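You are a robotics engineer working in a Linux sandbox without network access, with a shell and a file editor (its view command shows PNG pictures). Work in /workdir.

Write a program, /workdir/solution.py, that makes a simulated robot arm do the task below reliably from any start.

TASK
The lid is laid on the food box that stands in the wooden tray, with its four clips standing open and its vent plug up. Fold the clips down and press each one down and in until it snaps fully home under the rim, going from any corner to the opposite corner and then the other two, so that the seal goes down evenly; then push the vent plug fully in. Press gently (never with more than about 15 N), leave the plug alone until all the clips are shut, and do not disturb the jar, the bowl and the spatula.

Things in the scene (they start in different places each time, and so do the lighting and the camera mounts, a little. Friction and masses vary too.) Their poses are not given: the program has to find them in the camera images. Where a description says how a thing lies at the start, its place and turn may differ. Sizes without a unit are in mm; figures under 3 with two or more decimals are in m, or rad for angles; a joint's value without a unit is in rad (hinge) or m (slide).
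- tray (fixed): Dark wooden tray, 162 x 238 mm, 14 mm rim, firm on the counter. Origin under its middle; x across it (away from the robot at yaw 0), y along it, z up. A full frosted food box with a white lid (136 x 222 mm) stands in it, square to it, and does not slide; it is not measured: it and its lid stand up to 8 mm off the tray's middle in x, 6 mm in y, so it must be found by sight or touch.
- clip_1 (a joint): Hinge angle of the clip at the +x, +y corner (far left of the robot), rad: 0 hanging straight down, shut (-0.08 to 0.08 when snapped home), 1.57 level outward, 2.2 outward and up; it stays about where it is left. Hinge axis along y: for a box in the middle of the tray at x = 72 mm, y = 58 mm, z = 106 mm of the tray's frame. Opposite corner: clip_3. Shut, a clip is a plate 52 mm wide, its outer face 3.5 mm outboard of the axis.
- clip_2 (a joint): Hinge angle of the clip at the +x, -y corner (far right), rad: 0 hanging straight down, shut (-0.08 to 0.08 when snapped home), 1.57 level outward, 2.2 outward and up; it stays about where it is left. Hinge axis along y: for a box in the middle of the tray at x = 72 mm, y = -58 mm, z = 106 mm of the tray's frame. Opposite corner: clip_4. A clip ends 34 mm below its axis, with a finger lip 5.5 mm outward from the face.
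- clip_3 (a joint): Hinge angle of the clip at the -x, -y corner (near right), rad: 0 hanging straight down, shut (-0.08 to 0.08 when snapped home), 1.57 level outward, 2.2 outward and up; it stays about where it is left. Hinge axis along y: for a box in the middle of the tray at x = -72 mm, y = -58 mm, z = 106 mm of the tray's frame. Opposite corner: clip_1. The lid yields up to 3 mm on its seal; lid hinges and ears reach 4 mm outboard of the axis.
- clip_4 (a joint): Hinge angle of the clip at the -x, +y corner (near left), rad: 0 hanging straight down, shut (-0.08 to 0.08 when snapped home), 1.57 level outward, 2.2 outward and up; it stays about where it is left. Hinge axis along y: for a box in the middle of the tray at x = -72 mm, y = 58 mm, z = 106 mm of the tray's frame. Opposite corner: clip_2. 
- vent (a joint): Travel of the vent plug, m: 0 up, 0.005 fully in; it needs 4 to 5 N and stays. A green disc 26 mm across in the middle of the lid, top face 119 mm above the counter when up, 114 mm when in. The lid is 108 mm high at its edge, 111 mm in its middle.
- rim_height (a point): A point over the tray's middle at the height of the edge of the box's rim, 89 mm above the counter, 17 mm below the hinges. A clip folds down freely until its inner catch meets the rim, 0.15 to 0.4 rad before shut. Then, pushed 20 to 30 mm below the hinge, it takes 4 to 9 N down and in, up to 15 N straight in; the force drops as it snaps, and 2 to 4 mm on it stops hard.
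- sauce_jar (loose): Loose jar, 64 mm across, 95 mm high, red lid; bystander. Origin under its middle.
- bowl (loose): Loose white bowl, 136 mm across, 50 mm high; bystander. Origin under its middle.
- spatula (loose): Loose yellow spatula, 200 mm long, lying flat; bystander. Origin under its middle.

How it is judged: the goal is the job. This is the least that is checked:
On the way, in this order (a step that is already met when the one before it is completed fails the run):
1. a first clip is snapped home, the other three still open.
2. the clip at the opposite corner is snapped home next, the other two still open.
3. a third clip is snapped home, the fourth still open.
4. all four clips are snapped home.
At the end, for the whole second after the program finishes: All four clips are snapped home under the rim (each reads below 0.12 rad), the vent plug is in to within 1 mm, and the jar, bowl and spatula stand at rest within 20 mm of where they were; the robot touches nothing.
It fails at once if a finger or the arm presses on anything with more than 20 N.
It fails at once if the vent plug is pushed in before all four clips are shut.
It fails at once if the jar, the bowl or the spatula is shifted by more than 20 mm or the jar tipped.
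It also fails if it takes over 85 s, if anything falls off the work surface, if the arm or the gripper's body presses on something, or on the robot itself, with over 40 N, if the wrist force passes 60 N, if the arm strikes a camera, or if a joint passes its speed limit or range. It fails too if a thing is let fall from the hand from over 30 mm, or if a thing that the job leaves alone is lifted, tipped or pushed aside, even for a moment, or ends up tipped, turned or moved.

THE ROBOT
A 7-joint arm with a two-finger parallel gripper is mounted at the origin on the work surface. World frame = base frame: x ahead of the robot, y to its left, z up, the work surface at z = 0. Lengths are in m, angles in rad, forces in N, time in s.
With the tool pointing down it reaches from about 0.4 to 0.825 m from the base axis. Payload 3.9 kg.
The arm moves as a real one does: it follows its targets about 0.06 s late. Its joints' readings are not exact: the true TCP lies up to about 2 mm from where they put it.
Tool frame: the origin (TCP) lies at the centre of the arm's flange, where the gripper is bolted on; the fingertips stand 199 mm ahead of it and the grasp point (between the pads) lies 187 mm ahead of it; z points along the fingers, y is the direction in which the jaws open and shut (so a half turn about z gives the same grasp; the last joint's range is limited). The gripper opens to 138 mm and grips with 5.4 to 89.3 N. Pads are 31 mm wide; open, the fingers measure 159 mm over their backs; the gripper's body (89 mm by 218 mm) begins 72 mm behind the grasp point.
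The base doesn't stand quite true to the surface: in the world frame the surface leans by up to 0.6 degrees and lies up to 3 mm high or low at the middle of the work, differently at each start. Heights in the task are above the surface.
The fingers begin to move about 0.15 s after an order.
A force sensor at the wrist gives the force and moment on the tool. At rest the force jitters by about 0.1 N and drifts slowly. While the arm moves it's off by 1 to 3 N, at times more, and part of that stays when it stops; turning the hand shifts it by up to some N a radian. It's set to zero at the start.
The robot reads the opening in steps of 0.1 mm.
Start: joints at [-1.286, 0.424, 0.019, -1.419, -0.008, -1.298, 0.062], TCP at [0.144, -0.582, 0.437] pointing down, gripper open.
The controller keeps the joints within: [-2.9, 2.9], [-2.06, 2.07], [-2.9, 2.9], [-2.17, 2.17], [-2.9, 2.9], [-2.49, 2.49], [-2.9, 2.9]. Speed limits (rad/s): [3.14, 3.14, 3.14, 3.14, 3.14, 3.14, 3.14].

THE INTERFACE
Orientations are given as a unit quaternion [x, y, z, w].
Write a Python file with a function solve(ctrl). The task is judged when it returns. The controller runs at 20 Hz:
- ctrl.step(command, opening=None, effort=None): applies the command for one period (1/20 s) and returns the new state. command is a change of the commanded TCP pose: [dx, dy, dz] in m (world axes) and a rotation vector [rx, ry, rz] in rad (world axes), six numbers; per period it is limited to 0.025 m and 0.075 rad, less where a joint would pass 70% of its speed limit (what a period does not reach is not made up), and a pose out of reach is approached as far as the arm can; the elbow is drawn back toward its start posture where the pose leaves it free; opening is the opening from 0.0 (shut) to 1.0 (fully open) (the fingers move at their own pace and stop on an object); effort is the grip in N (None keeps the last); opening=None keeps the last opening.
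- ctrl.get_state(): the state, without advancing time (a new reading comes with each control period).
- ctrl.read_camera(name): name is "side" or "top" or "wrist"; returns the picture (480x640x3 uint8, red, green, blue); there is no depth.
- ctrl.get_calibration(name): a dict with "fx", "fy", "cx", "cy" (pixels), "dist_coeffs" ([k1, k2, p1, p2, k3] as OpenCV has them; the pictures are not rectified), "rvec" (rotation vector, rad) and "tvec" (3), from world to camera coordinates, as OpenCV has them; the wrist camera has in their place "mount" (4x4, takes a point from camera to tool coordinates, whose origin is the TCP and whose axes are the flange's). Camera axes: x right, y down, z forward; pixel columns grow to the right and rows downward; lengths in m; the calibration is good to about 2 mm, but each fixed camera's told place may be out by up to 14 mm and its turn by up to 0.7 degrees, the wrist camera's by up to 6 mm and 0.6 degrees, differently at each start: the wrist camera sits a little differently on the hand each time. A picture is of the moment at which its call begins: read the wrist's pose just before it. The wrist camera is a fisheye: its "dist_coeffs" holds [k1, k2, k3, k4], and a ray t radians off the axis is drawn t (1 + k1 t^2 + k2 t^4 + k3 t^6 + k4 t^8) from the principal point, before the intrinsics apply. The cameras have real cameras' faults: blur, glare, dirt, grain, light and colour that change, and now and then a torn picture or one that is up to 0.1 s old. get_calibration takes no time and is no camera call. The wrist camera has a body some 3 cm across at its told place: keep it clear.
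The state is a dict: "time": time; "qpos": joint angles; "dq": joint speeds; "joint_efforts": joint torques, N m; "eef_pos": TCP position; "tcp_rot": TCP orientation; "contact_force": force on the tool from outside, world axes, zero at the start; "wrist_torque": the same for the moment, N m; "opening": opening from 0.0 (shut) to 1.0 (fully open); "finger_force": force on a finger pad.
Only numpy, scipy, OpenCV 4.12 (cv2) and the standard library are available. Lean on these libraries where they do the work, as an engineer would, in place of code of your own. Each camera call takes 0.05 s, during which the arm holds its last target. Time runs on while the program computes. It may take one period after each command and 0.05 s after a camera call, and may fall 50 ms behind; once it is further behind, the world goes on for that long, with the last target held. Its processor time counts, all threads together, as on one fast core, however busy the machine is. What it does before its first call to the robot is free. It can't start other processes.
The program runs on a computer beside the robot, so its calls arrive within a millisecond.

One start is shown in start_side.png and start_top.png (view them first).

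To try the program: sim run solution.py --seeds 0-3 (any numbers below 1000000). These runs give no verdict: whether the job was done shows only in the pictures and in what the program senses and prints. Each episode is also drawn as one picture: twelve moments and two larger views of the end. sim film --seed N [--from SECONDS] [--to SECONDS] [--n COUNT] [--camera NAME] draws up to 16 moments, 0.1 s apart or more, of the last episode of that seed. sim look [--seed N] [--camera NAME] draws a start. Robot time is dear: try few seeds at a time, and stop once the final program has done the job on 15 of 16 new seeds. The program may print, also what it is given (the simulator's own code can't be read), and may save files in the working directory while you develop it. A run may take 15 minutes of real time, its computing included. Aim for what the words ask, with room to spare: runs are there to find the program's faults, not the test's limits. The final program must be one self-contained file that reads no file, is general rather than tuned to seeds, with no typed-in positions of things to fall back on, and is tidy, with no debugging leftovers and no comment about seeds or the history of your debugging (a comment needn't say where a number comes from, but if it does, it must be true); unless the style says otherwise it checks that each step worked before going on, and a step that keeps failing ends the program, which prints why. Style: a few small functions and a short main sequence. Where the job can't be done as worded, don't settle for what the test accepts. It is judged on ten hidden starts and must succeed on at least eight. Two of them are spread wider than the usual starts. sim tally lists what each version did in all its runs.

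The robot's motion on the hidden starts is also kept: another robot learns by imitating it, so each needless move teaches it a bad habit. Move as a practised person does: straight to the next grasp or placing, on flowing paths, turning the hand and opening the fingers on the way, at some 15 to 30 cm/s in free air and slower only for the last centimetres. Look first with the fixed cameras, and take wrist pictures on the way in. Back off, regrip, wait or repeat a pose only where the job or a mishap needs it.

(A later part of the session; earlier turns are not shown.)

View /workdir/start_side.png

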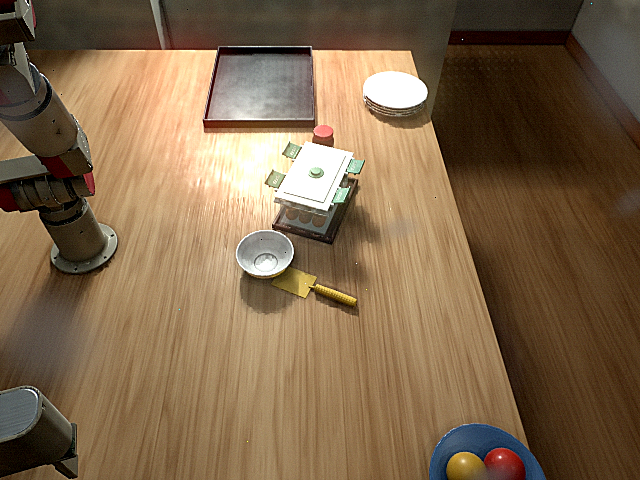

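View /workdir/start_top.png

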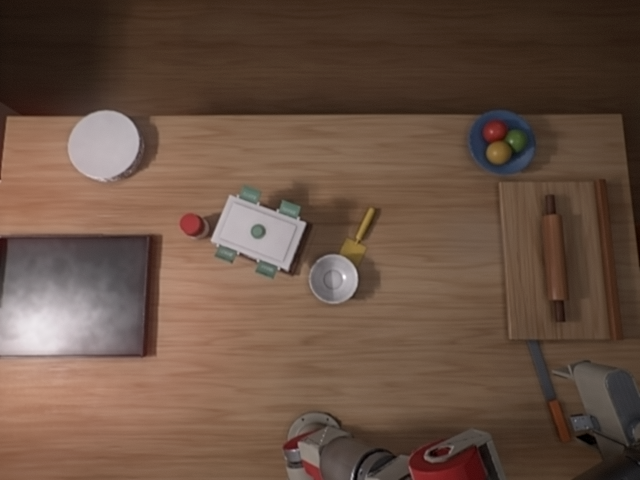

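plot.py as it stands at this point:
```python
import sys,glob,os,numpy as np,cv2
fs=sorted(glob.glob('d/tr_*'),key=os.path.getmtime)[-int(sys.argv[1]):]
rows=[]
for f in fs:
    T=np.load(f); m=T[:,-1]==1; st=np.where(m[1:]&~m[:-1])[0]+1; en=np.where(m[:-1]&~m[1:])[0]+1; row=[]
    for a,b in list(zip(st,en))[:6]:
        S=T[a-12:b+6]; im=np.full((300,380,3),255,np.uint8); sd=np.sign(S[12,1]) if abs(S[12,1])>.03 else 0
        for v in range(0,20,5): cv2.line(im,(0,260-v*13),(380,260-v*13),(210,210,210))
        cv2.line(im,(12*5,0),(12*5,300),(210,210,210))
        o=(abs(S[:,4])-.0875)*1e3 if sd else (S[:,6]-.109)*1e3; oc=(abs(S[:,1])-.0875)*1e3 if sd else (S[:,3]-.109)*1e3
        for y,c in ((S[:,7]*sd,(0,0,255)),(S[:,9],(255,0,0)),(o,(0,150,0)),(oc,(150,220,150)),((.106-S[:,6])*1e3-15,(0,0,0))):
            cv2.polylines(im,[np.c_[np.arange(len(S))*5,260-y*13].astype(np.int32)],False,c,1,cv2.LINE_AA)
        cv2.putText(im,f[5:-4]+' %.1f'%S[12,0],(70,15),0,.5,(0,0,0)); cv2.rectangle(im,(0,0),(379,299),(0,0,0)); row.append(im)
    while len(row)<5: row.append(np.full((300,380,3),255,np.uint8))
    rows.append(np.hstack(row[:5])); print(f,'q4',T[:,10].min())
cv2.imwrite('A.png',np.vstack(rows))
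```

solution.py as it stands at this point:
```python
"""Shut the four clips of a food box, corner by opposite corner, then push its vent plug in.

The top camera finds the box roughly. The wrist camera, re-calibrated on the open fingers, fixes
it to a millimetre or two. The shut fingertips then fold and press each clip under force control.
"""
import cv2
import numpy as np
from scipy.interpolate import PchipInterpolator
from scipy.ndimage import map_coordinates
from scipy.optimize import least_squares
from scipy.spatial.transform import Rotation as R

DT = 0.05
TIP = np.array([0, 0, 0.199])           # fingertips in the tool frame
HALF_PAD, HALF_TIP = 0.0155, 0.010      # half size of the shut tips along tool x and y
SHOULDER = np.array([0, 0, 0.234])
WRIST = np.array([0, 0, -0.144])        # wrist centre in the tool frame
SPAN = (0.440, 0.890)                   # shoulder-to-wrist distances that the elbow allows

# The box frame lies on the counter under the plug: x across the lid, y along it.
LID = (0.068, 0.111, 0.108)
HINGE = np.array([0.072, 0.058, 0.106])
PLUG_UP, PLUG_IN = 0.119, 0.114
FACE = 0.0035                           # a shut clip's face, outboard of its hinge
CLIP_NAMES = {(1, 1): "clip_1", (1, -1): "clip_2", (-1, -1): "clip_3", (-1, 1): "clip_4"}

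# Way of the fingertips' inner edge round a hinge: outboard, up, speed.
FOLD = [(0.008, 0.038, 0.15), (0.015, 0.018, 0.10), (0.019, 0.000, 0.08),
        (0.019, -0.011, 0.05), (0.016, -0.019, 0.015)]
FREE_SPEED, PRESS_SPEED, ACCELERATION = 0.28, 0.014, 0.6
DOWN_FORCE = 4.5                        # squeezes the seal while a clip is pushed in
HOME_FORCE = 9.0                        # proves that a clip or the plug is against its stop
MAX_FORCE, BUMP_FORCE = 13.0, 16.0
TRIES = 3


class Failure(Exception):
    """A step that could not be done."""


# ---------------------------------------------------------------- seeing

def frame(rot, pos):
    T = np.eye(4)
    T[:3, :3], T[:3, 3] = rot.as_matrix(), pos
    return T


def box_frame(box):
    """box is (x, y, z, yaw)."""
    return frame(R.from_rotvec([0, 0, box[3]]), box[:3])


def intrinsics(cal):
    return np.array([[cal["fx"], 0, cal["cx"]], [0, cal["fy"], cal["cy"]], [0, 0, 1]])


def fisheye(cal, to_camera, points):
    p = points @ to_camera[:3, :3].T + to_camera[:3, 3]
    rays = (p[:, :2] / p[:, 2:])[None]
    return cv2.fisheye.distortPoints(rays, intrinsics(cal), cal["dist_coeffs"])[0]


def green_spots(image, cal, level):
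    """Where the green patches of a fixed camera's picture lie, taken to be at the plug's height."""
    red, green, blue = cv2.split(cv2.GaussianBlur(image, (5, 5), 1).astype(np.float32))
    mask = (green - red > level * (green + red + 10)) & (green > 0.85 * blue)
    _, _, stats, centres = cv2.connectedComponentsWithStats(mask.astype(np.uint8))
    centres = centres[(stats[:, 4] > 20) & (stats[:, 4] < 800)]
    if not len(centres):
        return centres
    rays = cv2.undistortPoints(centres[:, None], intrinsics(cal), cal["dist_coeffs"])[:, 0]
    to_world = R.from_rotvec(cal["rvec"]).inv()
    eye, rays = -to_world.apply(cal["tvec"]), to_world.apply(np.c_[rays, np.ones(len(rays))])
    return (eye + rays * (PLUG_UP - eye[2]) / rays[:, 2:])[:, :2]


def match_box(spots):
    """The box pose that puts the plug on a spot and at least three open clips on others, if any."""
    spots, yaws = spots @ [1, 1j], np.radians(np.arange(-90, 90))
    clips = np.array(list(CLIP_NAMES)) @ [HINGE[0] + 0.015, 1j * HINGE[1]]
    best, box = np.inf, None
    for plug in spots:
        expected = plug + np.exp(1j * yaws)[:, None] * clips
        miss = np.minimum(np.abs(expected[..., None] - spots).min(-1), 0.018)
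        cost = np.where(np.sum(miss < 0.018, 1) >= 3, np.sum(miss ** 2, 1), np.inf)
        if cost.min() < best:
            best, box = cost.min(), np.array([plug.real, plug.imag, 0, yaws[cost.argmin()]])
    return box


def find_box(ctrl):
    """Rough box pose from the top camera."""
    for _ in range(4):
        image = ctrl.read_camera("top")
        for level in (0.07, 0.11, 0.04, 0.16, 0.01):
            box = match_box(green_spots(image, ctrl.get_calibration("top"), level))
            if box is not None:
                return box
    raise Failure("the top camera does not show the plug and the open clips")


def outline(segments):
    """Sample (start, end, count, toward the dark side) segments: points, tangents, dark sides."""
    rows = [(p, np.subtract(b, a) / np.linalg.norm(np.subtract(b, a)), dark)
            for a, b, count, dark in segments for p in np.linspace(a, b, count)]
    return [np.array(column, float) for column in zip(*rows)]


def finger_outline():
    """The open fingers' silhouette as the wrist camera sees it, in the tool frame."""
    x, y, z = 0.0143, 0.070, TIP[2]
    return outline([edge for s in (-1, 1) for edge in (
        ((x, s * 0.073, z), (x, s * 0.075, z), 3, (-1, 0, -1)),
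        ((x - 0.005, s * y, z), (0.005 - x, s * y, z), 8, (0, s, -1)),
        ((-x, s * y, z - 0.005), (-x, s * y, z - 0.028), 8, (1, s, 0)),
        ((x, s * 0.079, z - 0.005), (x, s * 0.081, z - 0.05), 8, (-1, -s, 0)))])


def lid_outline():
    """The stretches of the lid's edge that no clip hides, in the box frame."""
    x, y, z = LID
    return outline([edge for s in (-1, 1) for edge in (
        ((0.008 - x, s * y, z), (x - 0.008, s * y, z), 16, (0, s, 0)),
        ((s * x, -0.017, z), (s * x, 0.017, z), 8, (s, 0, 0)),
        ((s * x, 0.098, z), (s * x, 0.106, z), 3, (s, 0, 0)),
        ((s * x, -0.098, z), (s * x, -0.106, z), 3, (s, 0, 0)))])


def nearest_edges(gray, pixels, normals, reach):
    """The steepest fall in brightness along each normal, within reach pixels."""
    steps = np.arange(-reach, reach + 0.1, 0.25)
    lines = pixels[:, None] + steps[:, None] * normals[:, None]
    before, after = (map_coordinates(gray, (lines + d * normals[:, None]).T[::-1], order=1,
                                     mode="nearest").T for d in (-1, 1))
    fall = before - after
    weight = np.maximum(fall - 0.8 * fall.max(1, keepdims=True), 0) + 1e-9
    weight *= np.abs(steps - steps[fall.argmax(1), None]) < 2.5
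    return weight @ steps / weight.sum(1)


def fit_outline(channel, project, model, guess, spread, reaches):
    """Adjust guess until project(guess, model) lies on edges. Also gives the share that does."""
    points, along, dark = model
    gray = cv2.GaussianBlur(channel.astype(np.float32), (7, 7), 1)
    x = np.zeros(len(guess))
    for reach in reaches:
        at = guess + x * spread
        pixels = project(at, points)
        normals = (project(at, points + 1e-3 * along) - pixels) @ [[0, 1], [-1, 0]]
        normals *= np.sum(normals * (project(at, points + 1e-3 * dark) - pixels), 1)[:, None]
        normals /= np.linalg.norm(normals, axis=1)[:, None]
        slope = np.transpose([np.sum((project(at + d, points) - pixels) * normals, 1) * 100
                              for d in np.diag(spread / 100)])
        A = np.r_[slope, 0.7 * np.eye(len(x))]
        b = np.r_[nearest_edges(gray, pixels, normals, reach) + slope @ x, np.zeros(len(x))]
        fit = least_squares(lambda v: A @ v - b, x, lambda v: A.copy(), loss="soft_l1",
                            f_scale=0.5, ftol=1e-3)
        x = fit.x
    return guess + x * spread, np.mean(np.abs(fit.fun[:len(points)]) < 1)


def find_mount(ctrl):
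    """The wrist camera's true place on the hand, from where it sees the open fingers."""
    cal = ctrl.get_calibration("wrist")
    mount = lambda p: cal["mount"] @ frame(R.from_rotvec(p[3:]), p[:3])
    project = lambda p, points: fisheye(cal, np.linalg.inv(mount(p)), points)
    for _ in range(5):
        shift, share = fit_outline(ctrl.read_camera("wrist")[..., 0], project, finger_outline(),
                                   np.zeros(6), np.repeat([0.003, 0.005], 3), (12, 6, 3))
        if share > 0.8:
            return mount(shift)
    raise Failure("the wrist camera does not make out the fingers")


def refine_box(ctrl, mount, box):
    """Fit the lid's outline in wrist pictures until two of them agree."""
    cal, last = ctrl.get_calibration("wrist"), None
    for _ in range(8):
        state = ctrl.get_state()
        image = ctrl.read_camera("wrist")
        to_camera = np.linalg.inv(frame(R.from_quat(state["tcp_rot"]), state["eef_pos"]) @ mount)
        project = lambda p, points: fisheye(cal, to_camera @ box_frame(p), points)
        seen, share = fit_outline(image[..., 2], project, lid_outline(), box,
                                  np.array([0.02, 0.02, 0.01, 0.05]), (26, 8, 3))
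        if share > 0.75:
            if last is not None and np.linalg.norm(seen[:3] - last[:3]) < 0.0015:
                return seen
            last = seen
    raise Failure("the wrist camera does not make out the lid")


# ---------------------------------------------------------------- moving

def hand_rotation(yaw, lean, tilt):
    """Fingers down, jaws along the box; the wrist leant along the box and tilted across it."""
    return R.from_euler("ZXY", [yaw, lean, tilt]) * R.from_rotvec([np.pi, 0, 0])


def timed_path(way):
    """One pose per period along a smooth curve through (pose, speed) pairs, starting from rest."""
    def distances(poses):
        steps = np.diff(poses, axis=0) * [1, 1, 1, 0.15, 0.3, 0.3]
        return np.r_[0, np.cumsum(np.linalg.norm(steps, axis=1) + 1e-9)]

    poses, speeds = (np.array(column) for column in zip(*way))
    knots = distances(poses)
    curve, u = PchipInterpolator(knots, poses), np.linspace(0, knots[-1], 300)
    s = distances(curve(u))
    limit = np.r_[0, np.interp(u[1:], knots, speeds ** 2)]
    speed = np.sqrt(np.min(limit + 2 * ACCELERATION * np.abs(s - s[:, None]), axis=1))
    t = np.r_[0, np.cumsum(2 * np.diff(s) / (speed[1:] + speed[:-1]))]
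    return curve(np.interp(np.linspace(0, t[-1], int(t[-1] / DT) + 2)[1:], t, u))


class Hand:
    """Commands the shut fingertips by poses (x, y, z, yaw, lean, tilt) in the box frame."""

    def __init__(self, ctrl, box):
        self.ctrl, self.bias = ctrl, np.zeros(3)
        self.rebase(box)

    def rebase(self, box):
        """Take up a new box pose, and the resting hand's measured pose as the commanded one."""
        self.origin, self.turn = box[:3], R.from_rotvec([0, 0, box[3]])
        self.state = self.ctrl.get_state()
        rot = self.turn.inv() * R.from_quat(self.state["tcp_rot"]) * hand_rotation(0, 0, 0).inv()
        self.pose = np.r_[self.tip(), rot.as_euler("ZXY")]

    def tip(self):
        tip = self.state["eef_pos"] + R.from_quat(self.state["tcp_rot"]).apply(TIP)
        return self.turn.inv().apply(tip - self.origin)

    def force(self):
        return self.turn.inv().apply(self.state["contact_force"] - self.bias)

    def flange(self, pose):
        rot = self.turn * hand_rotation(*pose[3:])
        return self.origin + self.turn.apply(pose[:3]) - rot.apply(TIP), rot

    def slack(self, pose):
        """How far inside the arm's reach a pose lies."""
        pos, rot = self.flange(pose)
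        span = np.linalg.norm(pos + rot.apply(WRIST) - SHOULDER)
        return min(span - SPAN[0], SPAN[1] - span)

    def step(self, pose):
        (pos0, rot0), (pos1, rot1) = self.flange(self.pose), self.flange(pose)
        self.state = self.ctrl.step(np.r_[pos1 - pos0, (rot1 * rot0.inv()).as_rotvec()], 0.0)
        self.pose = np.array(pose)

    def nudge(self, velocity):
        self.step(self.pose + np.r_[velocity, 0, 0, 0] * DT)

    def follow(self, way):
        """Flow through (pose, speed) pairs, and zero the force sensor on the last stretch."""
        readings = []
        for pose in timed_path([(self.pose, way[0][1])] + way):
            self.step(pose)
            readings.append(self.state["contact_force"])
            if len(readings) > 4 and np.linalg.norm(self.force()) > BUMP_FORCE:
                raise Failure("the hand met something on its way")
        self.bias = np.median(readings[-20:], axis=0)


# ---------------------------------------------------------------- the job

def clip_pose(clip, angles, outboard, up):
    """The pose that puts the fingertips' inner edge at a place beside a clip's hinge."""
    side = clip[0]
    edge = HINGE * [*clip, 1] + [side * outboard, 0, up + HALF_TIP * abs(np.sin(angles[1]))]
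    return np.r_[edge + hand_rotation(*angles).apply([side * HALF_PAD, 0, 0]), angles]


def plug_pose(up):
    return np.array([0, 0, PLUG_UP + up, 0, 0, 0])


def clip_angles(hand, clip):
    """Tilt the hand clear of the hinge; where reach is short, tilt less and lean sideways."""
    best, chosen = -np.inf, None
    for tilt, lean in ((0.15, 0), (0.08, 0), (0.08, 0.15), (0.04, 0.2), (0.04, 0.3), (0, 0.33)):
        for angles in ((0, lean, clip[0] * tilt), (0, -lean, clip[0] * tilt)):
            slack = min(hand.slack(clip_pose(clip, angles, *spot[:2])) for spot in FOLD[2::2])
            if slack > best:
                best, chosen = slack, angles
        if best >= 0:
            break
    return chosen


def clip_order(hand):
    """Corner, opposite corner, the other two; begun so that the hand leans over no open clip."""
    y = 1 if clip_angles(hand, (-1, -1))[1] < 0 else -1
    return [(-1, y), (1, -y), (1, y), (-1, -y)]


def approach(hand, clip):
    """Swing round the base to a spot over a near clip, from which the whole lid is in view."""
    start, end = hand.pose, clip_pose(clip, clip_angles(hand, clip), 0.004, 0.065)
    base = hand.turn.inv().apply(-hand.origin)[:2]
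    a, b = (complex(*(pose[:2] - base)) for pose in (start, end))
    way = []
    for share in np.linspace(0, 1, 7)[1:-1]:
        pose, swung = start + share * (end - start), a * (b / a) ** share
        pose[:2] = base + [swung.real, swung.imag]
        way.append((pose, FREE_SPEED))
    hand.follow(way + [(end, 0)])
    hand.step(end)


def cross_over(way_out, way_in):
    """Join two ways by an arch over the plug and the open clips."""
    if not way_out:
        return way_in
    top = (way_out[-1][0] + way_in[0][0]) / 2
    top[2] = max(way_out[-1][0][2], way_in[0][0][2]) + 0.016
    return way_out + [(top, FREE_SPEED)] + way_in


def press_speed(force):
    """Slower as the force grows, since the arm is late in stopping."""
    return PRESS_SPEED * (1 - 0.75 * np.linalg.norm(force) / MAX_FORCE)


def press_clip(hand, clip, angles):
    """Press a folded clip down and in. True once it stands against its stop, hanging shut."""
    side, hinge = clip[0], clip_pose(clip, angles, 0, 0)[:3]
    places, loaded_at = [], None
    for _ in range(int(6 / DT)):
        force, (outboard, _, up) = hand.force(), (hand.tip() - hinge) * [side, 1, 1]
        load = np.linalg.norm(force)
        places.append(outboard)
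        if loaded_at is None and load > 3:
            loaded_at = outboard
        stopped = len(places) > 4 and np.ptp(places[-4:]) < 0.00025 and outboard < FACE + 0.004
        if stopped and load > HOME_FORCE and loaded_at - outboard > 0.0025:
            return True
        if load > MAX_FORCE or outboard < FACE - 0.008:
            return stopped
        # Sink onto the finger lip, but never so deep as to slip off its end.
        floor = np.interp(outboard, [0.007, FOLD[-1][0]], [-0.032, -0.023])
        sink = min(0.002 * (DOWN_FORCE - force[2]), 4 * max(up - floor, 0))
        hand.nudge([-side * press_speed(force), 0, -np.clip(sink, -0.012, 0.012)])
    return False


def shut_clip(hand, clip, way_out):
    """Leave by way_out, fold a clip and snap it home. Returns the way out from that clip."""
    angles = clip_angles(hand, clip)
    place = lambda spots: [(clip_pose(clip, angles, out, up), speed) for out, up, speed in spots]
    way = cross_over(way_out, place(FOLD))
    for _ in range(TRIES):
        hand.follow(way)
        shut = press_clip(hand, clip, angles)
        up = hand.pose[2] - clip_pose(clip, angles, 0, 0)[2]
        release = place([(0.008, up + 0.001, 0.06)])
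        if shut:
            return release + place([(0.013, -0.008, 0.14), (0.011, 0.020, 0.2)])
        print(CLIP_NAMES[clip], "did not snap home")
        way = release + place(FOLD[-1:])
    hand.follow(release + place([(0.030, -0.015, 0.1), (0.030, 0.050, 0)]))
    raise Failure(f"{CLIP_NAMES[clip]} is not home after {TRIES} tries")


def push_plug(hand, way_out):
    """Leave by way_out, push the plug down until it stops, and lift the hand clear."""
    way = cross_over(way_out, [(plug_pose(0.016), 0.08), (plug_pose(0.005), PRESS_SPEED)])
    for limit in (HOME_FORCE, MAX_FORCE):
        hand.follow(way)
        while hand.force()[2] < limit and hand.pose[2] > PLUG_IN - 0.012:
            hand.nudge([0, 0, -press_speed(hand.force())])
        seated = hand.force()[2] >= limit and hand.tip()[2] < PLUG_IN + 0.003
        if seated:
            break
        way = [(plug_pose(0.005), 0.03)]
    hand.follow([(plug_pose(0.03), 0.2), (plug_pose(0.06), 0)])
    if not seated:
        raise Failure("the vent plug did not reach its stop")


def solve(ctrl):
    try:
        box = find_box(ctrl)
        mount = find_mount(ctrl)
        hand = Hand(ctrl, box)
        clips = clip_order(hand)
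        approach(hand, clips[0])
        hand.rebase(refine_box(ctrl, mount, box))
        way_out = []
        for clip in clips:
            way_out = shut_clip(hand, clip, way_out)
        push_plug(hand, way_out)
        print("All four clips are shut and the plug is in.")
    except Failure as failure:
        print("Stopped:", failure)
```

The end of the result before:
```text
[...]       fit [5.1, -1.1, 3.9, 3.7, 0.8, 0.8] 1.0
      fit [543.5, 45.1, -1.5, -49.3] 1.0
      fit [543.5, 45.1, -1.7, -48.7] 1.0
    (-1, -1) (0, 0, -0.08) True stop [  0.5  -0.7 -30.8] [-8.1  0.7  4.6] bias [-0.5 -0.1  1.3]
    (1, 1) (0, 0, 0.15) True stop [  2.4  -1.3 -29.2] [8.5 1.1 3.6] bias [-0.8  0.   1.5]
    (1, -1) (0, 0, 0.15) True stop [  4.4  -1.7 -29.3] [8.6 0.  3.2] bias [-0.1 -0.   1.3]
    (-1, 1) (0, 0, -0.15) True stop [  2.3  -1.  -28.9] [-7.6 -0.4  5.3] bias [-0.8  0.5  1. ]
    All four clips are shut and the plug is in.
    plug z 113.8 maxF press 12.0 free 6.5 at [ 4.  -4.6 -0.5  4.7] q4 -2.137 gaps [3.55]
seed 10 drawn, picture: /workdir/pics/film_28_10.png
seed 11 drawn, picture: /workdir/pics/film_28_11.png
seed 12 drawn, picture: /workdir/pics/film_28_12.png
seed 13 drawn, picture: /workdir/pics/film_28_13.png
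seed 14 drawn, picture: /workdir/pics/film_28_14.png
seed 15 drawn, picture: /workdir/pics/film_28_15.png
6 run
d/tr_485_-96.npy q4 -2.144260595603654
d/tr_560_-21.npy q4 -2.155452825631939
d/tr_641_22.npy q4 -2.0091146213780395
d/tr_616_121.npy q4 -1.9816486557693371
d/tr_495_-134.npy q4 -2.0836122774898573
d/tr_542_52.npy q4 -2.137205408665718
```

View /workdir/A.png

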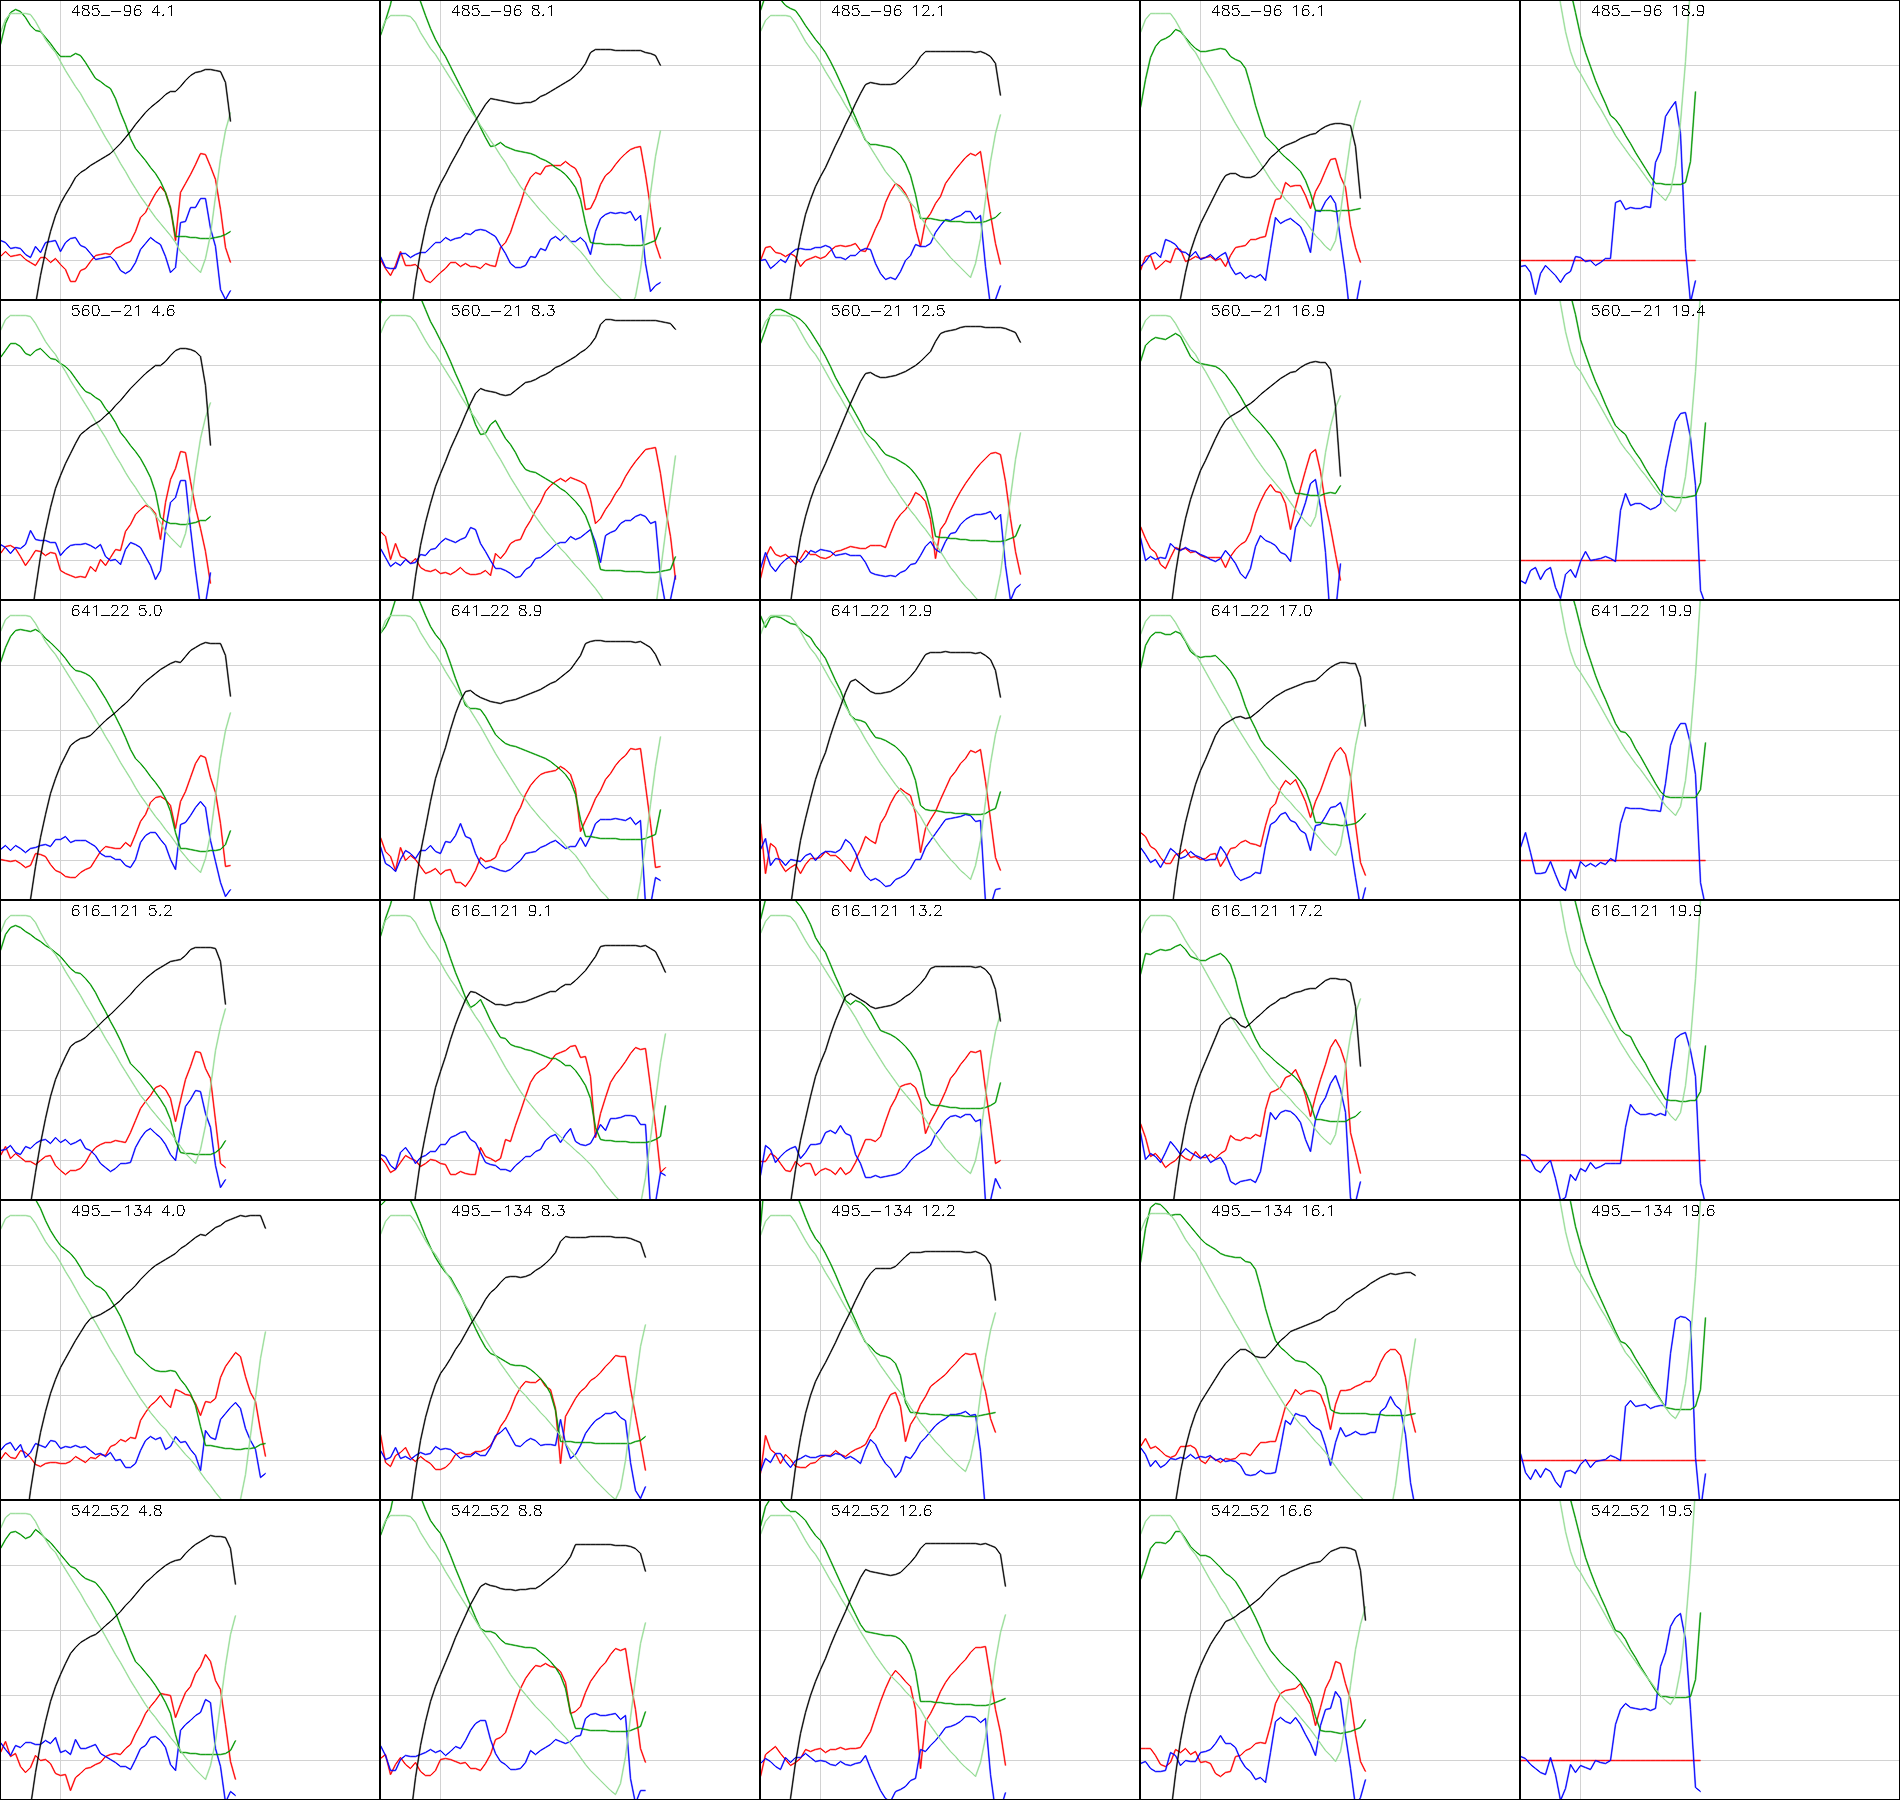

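```bash
cd /workdir; python3 -c "
import numpy as np
np.set_printoptions(precision=1,suppress=True,linewidth=190,threshold=100000)
for f,a,b in(('560_-21',3.3,4.4),('641_22',11.3,12.7),('495_-134',5.9,7.0)):
  T=np.load('d/tr_%s.npy'%f);print(f)
  for r in T[(T[:,0]>a)&(T[:,0]<b)]: print('%.2f'%r[0],r[1:4]*1e3,r[4:7]*1e3,r[7:10],r[-1])"
```

```text
560_-21
3.35 [-91.5 -59.3 178.4] [-91.2 -59.7 178.9] [-0.2 -0.6 -0.1] 0.0
3.40 [-91.5 -59.2 176.7] [-90.3 -59.6 178.9] [ 0.4 -0.4  1. ] 0.0
3.45 [-91.6 -59.  173.8] [-89.6 -59.3 177.7] [ 0.9 -0.2  1.1] 0.0
3.50 [-91.8 -58.8 169.7] [-90.  -59.3 174.7] [-0.  -0.6  0.5] 0.0
3.55 [-92.2 -58.5 164.2] [-90.3 -59.2 170.8] [ 0.2 -0.3  0.3] 0.0
3.60 [-92.9 -58.3 157.8] [-90.7 -58.9 165.8] [ 0.3 -0.4  0.6] 0.0
3.65 [-93.9 -58.1 150.9] [-91.6 -58.5 159.8] [ 0.3 -0.6  0.8] 0.0
3.70 [-95.  -58.  143.8] [-92.9 -57.9 153. ] [-1.1 -0.1  1.3] 0.0
3.75 [-96.6 -58.  136.9] [-94.1 -57.8 146. ] [ 0.7 -0.7  1.3] 0.0
3.80 [-98.9 -58.  130.9] [-95.6 -57.9 139.1] [ 0.7 -1.   0.5] 0.0
3.85 [-101.1  -58.   125.6] [-97.8 -58.1 132.9] [ 0.1 -1.3  1.4] 0.0
3.90 [-102.6  -58.   120.7] [-101.4  -58.4  127.6] [-6.  -0.7  7.7] 0.0
3.95 [-103.9  -58.   116.2] [-103.7  -58.3  122.1] [-4.1 -0.1  2.1] 0.0
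4.00 [-105.1  -58.   111.9] [-103.1  -58.1  117.8] [-0.5 -0.1  1.2] 0.0
4.05 [-106.   -58.   107.7] [-103.6  -58.1  113.6] [-1.1 -0.1  0.9] 0.0
4.10 [-106.3  -58.   103.8] [-104.2  -58.1  109.4] [-1.1  0.9  0.5] 0.0
4.15 [-106.3  -58.   100.1] [-104.2  -58.2  105.5] [-0.9  0.2  1. ] 0.0
4.20 [-106.3  -58.    96.8] [-103.9  -58.1  101.9] [-0.3  0.   0.9] 0.0
4.25 [-106.3  -58.    93.9] [-103.4  -58.    98.7] [ 0.4 -0.2  1.2] 0.0
4.30 [-106.2  -58.    91.5] [-103.2  -58.    96. ] [-0.1 -0.2  2.2] 0.0
4.35 [-105.7  -58.    89.5] [-103.6  -58.    93.3] [-0.7 -0.4  1.6] 0.0
641_22
11.35 [100.3  58.   97.5] [99.2 58.4 91.3] [ 0.6 -0.4  0.3] 0.0
11.40 [ 99.9  58.  105.1] [99.3 58.5 95.1] [ 0.6 -0.5 -0.7] 0.0
11.45 [ 99.2  58.  113.6] [98.1 58.3 99. ] [ 0.3  0.  -2.7] 0.0
11.50 [ 98.4  58.  122.9] [ 97.   58.1 105.9] [-1.  -0.3 -3.6] 0.0
11.55 [ 97.9  54.6 132.4] [ 96.8  58.2 115.5] [ 0.2 -0.3 -1.1] 0.0
11.60 [ 97.7  46.6 140.2] [ 96.1  57.9 125.6] [ 0.5 -0.  -0.5] 0.0
11.65 [ 97.5  36.7 146.6] [ 94.5  56.2 134.5] [-2.4  5.6 -2.3] 0.0
11.70 [ 97.3  25.5 151.8] [ 95.8  46.7 142.9] [-1.4  1.8 -1.6] 0.0
11.75 [ 97.1  13.2 155.8] [ 99.3  33.1 151. ] [ 0.9  0.8 -0.1] 0.0
11.80 [ 96.8  -0.3 157.7] [100.4  18.3 157. ] [-0.5 -0.1  0.9] 0.0
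11.85 [ 96.5 -13.6 156.8] [100.1   3.2 159.8] [0.1 0.5 0.4] 0.0
11.90 [ 96.2 -25.9 155.1] [ 99.6 -11.6 159.6] [-0.3 -0.6 -0.4] 0.0
11.95 [ 95.9 -37.2 152.8] [ 99.6 -25.7 157.7] [ 0.7 -1.1 -0.3] 0.0
12.00 [ 95.6 -47.3 149.8] [ 99.6 -39.5 155. ] [ 0.1 -0.9 -1.8] 0.0
12.05 [ 95.4 -55.4 145.7] [ 99.7 -53.1 151.7] [-0.1 -2.2 -0.7] 0.0
12.10 [ 95.9 -58.  139.1] [ 99.5 -66.7 147.5] [-0.7 -2.4 -0.3] 0.0
12.15 [ 98.2 -58.  132.8] [100.2 -75.8 143.2] [-0.6 -9.2 -2.2] 0.0
12.20 [100.5 -58.  127.2] [102.5 -73.4 139.9] [ 0.  -3.4  0.8] 0.0
12.25 [102.2 -58.  122.1] [103.5 -65.  134.6] [-0.4 -0.2  0. ] 0.0
12.30 [103.6 -58.  117.4] [104.2 -57.2 127.4] [1.3 1.2 1.3] 0.0
12.35 [104.9 -58.  113. ] [106.3 -55.6 122.7] [ 2.8 -1.2  0.8] 0.0
12.40 [105.8 -58.  108.7] [105.4 -50.2 117.9] [-1.   0.5  1.6] 0.0
12.45 [106.3 -58.  104.6] [106.2 -48.1 111.9] [ 1.3 -0.1 -0.5] 0.0
12.50 [106.3 -58.  100.7] [106.2 -49.1 106.7] [ 0.9 -1.1  0.1] 0.0
12.55 [106.3 -58.   97.3] [106.2 -49.9 102.2] [-0.3  0.5  0. ] 0.0
12.60 [106.3 -58.   94.3] [105.9 -50.5  98.1] [-0.9  0.3 -0.4] 0.0
12.65 [106.3 -58.   91.8] [105.7 -50.8  94.7] [-0.6 -0.4  0. ] 0.0
495_-134
5.95 [-92.3 -58.   73.3] [-88.4 -62.6  72.2] [-4.5  2.8  0.8] 0.0
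6.00 [-95.3 -58.   73.8] [-88.7 -62.7  72.2] [-2.3  1.  -1.3] 0.0
6.05 [-97.4 -58.   76.8] [-88.8 -63.   73.2] [-0.3 -1.2 -1. ] 0.0
6.10 [-98.7 -58.   81.4] [-89.1 -61.   75.7] [-0.4  0.5 -1.9] 0.0
6.15 [-99.7 -58.   86.9] [-89.8 -58.7  79.9] [ 0.4 -0.9 -1.7] 0.0
6.20 [-100.3  -58.    93.2] [-92.3 -55.5  84.7] [ 1.   0.6 -1.1] 0.0
6.25 [-100.3  -58.   100.3] [-95.1 -52.1  89.7] [ 0.3  3.2 -2. ] 0.0
6.30 [-99.9 -58.  108.2] [-96.9 -52.2  96.3] [-1.2  1.  -2. ] 0.0
6.35 [-99.3 -58.  116.9] [-97.6 -53.9 104.5] [-1.5  0.8 -0.8] 0.0
6.40 [-97.4 -57.8 126.3] [-98.3 -55.3 113.3] [-0.3  0.5 -1. ] 0.0
6.45 [-91.2 -54.8 133.7] [-99.  -57.4 122.4] [0.1 1.  0.1] 0.0
6.50 [-83.4 -50.3 139. ] [-100.   -60.2  130.6] [-8.  -3.2  1.6] 0.0
6.55 [-74.9 -45.2 143.1] [-91.9 -56.9 136.4] [-1.  -1.6  0.7] 0.0
6.60 [-66.  -39.8 146.5] [-80.5 -48.9 141.3] [-2.5 -0.5 -0.1] 0.0
6.65 [-56.7 -34.1 149.4] [-69.3 -41.7 146.2] [0.3 0.7 1. ] 0.0
6.70 [-47.2 -28.1 151.9] [-57.9 -35.  149.7] [0.9 0.3 0.2] 0.0
6.75 [-37.3 -22.  153.9] [-48.  -27.6 152.4] [-0.2  1.6 -0.3] 0.0
6.80 [-27.2 -15.7 155.6] [-37.6 -20.8 154.5] [ 0.2 -0.  -1.8] 0.0
6.85 [-16.7  -9.3 156.9] [-27.3 -14.1 156.3] [-0.5  1.  -1.6] 0.0
6.90 [ -6.   -2.7 157.6] [-17.   -7.8 157.6] [-0.7  0.5 -1.3] 0.0
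6.95 [  5.    4.  157.6] [ -6.5  -1.4 158.4] [-0.6  0.6 -1. ] 0.0
```

```bash
cd /workdir; python3 - <<'E'
s=open('solution.py').read()
s=s.replace("import map_coordinates","import gaussian_filter1d, map_coordinates")
a=s.index("FOLD = [");b=s.index("FREE_SPEED, PRESS")
s=s[:a]+'''FOLD = [(-0.006, 0.040, 0.16), (0.007, 0.030, 0.09), (0.016, 0.018, 0.08),
        (0.021, 0.003, 0.08), (0.021, -0.010, 0.06), (0.016, -0.020, 0.015)]
'''+s[b:]
s=s.replace("SPAN = (0.440, 0.890)","SPAN = (0.444, 0.890)").replace("FOLD[2::2]","FOLD[-3:]")
a=s.index("def timed_path");b=s.index("class Hand")
s=s[:a]+'''def timed_path(way):
    """One pose per period along a rounded curve by (pose, speed) pairs, starting from rest."""
    def distances(poses):
        return np.r_[0, np.cumsum(np.linalg.norm(np.diff(poses * LEVERS, axis=0), axis=1) + 1e-9)]

    poses, speeds = (np.array(column) for column in zip(*way))
    knots, n = distances(poses), 250
    u = np.linspace(0, knots[-1], n)
    curve = PchipInterpolator(knots, poses)(u)
    curve = np.pad(curve, ((n, n), (0, 0)), "reflect", reflect_type="odd")
    curve = gaussian_filter1d(curve, min(0.006 / u[1], n / 10), axis=0)[n:-n]
    s = distances(curve)
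    bend = np.linalg.norm(np.gradient(np.gradient(curve * LEVERS, s, axis=0), s, axis=0), axis=1)
    limit = np.minimum(np.interp(u, knots, speeds ** 2), 1.5 * ACCELERATION / (bend + 1e-6))
    limit[0] = 0
    speed = np.sqrt(np.min(limit + 2 * ACCELERATION * np.abs(s - s[:, None]), axis=1))
    t = np.r_[0, np.cumsum(2 * np.diff(s) / (speed[1:] + speed[:-1]))]
    return PchipInterpolator(t, curve)(np.linspace(0, t[-1], int(t[-1] / DT) + 2)[1:])


'''+s[b:]
s=s.replace("DOWN_FORCE = 4.5 ","LEVERS = np.array([1, 1, 1, 0.15, 0.3, 0.3])    # weighs a pose's angles against its lengths\nDOWN_FORCE = 4.5 ")
s=s.replace("0.004, 0.065)","-0.012, 0.068)")
s=s.replace("release = place([(0.008, up + 0.001, 0.06)])","release = place([(0.010, up + 0.001, 0.08)])").replace("[(0.013, -0.008, 0.14), (0.011, 0.020, 0.2)]","[(0.015, -0.008, 0.16), (0.008, 0.020, 0.2)]")
s=s.replace("+ 0.016\n","+ 0.012\n")
s=s.replace("places, loaded_at = [], None","places, pushes, snapped = [], [], False")
s=s.replace('''        if loaded_at is None and load > 3:
            loaded_at = outboard
''','''        pushes.append(side * force[0])
        snapped |= len(places) > 4 and pushes[-4] > 3 and places[-4] - outboard > 0.0013
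''').replace("if stopped and load > HOME_FORCE and loaded_at - outboard > 0.0025:","if snapped and stopped and load > HOME_FORCE:")
s=s.replace("0.002 * (DOWN","0.003 * (DOWN").replace("-0.012, 0.012)","-PRESS_SPEED, PRESS_SPEED)").replace("[-0.032, -0.023]","[-0.032, -0.024]")
s=s.replace("[(plug_pose(0.016), 0.08), (plug_pose(0.005)","[(plug_pose(0.018), 0.10), (plug_pose(0.004)")
open('solution.py','w').write(s)
h=open('hook.py').read().replace("'at',","'yerr %.1f'%(np.abs(T[:,5]-T[:,2])[(T[:,3]<.125)&(T[:,3]>.09)].max()*1e3),'at',")
open('hook.py','w').write(h)
E
cat > path.py <<'E'
import sys,numpy as np,cv2
T=np.load(sys.argv[1]);im=np.full((900,1500,3),255,np.uint8)
for k,(i,j) in enumerate(((0,2),(1,2))):
    for o,c in((1,(0,0,255)),(4,(255,0,0))):
        P=np.c_[375+750*k+T[:,o+i]*3000,650-T[:,o+j]*3000].astype(np.int32)
        cv2.polylines(im,[P],False,c,1,cv2.LINE_AA)
        if o==4:
            for p in P: cv2.circle(im,tuple(p),2,c,-1)
v=np.linalg.norm(np.diff(T[:,4:7],axis=0),axis=1)/np.diff(T[:,0])
for y in(0,.1,.2,.3): cv2.line(im,(0,int(880-y*1000)),(1500,int(880-y*1000)),(200,200,200))
cv2.polylines(im,[np.c_[T[1:,0]*60,880-v*1000].astype(np.int32)],False,(0,0,0),1,cv2.LINE_AA)
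cv2.polylines(im,[np.c_[T[:,0]*60,880-np.linalg.norm(T[:,7:10],axis=1)*20].astype(np.int32)],False,(0,0,255),1,cv2.LINE_AA)
cv2.imwrite('B.png',im)
E
cat solution.py hook.py > dev.py; sim run dev.py --seeds 10,13,14 | grep -v -e fit -e drawn;  python3 plot.py 3; python3 path.py d/tr_560_-21.npy
```

View /workdir/A.png

View /workdir/B.png

```text
seed 10: ran (23.05 s)
  peaks (forces smoothed over 0.04 s; joint_speed as a share of its limit): {'wrist_N': 11.55, 'joint_speed': 0.3}
  printed:
      top [560.0, -21.0, 0.0, -384.0]
    (-1, -1) (0, 0, -0.08) True stop [  3.3   0.7 -30.1] [-8.5  0.8  5.2] bias [-0.  -0.7 -0.1]
    (1, 1) (0, 0, 0.15) True stop [ -0.8  -0.6 -31.3] [7.9 2.7 3.9] bias [ 0.2 -0.5 -0.4]
    (1, -1) (0, 0, 0.15) True stop [  1.3   0.  -31.4] [8.5 1.6 2.9] bias [ 0.4 -0.7 -0.5]
    (-1, 1) (0, 0, -0.15) True stop [  5.3  -0.2 -29.4] [-8.1 -2.2  6.5] bias [-0.3  0.1 -0.1]
    All four clips are shut and the plug is in.
    plug z 113.8 maxF press 12.3 free 7.5 yerr 6.8 at [11.4 -1.3  7.3 -1.1] q4 -2.111 gaps [3.35]
seed 13: ran (23.45 s)
  peaks (forces smoothed over 0.04 s; joint_speed as a share of its limit): {'wrist_N': 11.7, 'joint_speed': 0.35}
  printed:
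      top [641.0, 22.0, 0.0, -244.0]
    (-1, -1) (0, 0, -0.15) True stop [  0.9   0.6 -30.8] [-8.1 -0.5  4.4] bias [ 0.4  0.1 -0.5]
    (1, 1) (0, 0, 0.15) True stop [  1.6   0.8 -30. ] [8.3 2.2 3.8] bias [ 0.9 -0.4 -0.2]
    (1, -1) (0, 0, 0.15) True stop [  3.6  -0.1 -30.2] [8.1 0.5 4. ] bias [ 1.   0.2 -0.3]
    (-1, 1) (0, 0, -0.15) True stop [  2.8   1.  -30.6] [-9.6 -1.6  6.7] bias [ 0.3  0.4 -0.2]
    All four clips are shut and the plug is in.
    plug z 113.9 maxF press 12.3 free 6.4 yerr 9.6 at [12.4 -3.5  5.1  1.5] q4 -2.008 gaps [3.75]
seed 14: ran (25.05 s)
  peaks (forces smoothed over 0.04 s; joint_speed as a share of its limit): {'wrist_N': 13.56, 'joint_speed': 0.33}
  printed:
      top [495.0, -134.0, 0.0, 332.0]
    (-1, -1) (0, 0, -0.15) True stop [  1.2  -3.6 -31.6] [-6.5  4.3  6.2] bias [ 0.5 -0.7 -0.9]
    (1, 1) (0, 0, 0.15) True stop [  1.3  -1.7 -30.6] [11.2 -5.1  4.3] bias [ 0.8  0.3 -0.7]
    (1, -1) (0, 0, 0.15) True stop [  3.2  -1.5 -30. ] [12.3 -1.3  4.3] bias [ 0.7 -0.2 -0.9]
    (-1, 1) (0, 0.15, -0.08) True stop [  3.3  -3.4 -31.9] [-8.6  2.3  4.5] bias [-0.  -0.5 -0.7]
    All four clips are shut and the plug is in.
    plug z 113.0 maxF press 13.1 free 7.2 yerr 6.0 at [11.9  1.3  6.9 -1.4] q4 -2.085 gaps [2.8]
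3 run
d/tr_560_-21.npy q4 -2.1111639725878923
d/tr_641_22.npy q4 -2.00754413128788
d/tr_495_-134.npy q4 -2.084560104218029
```

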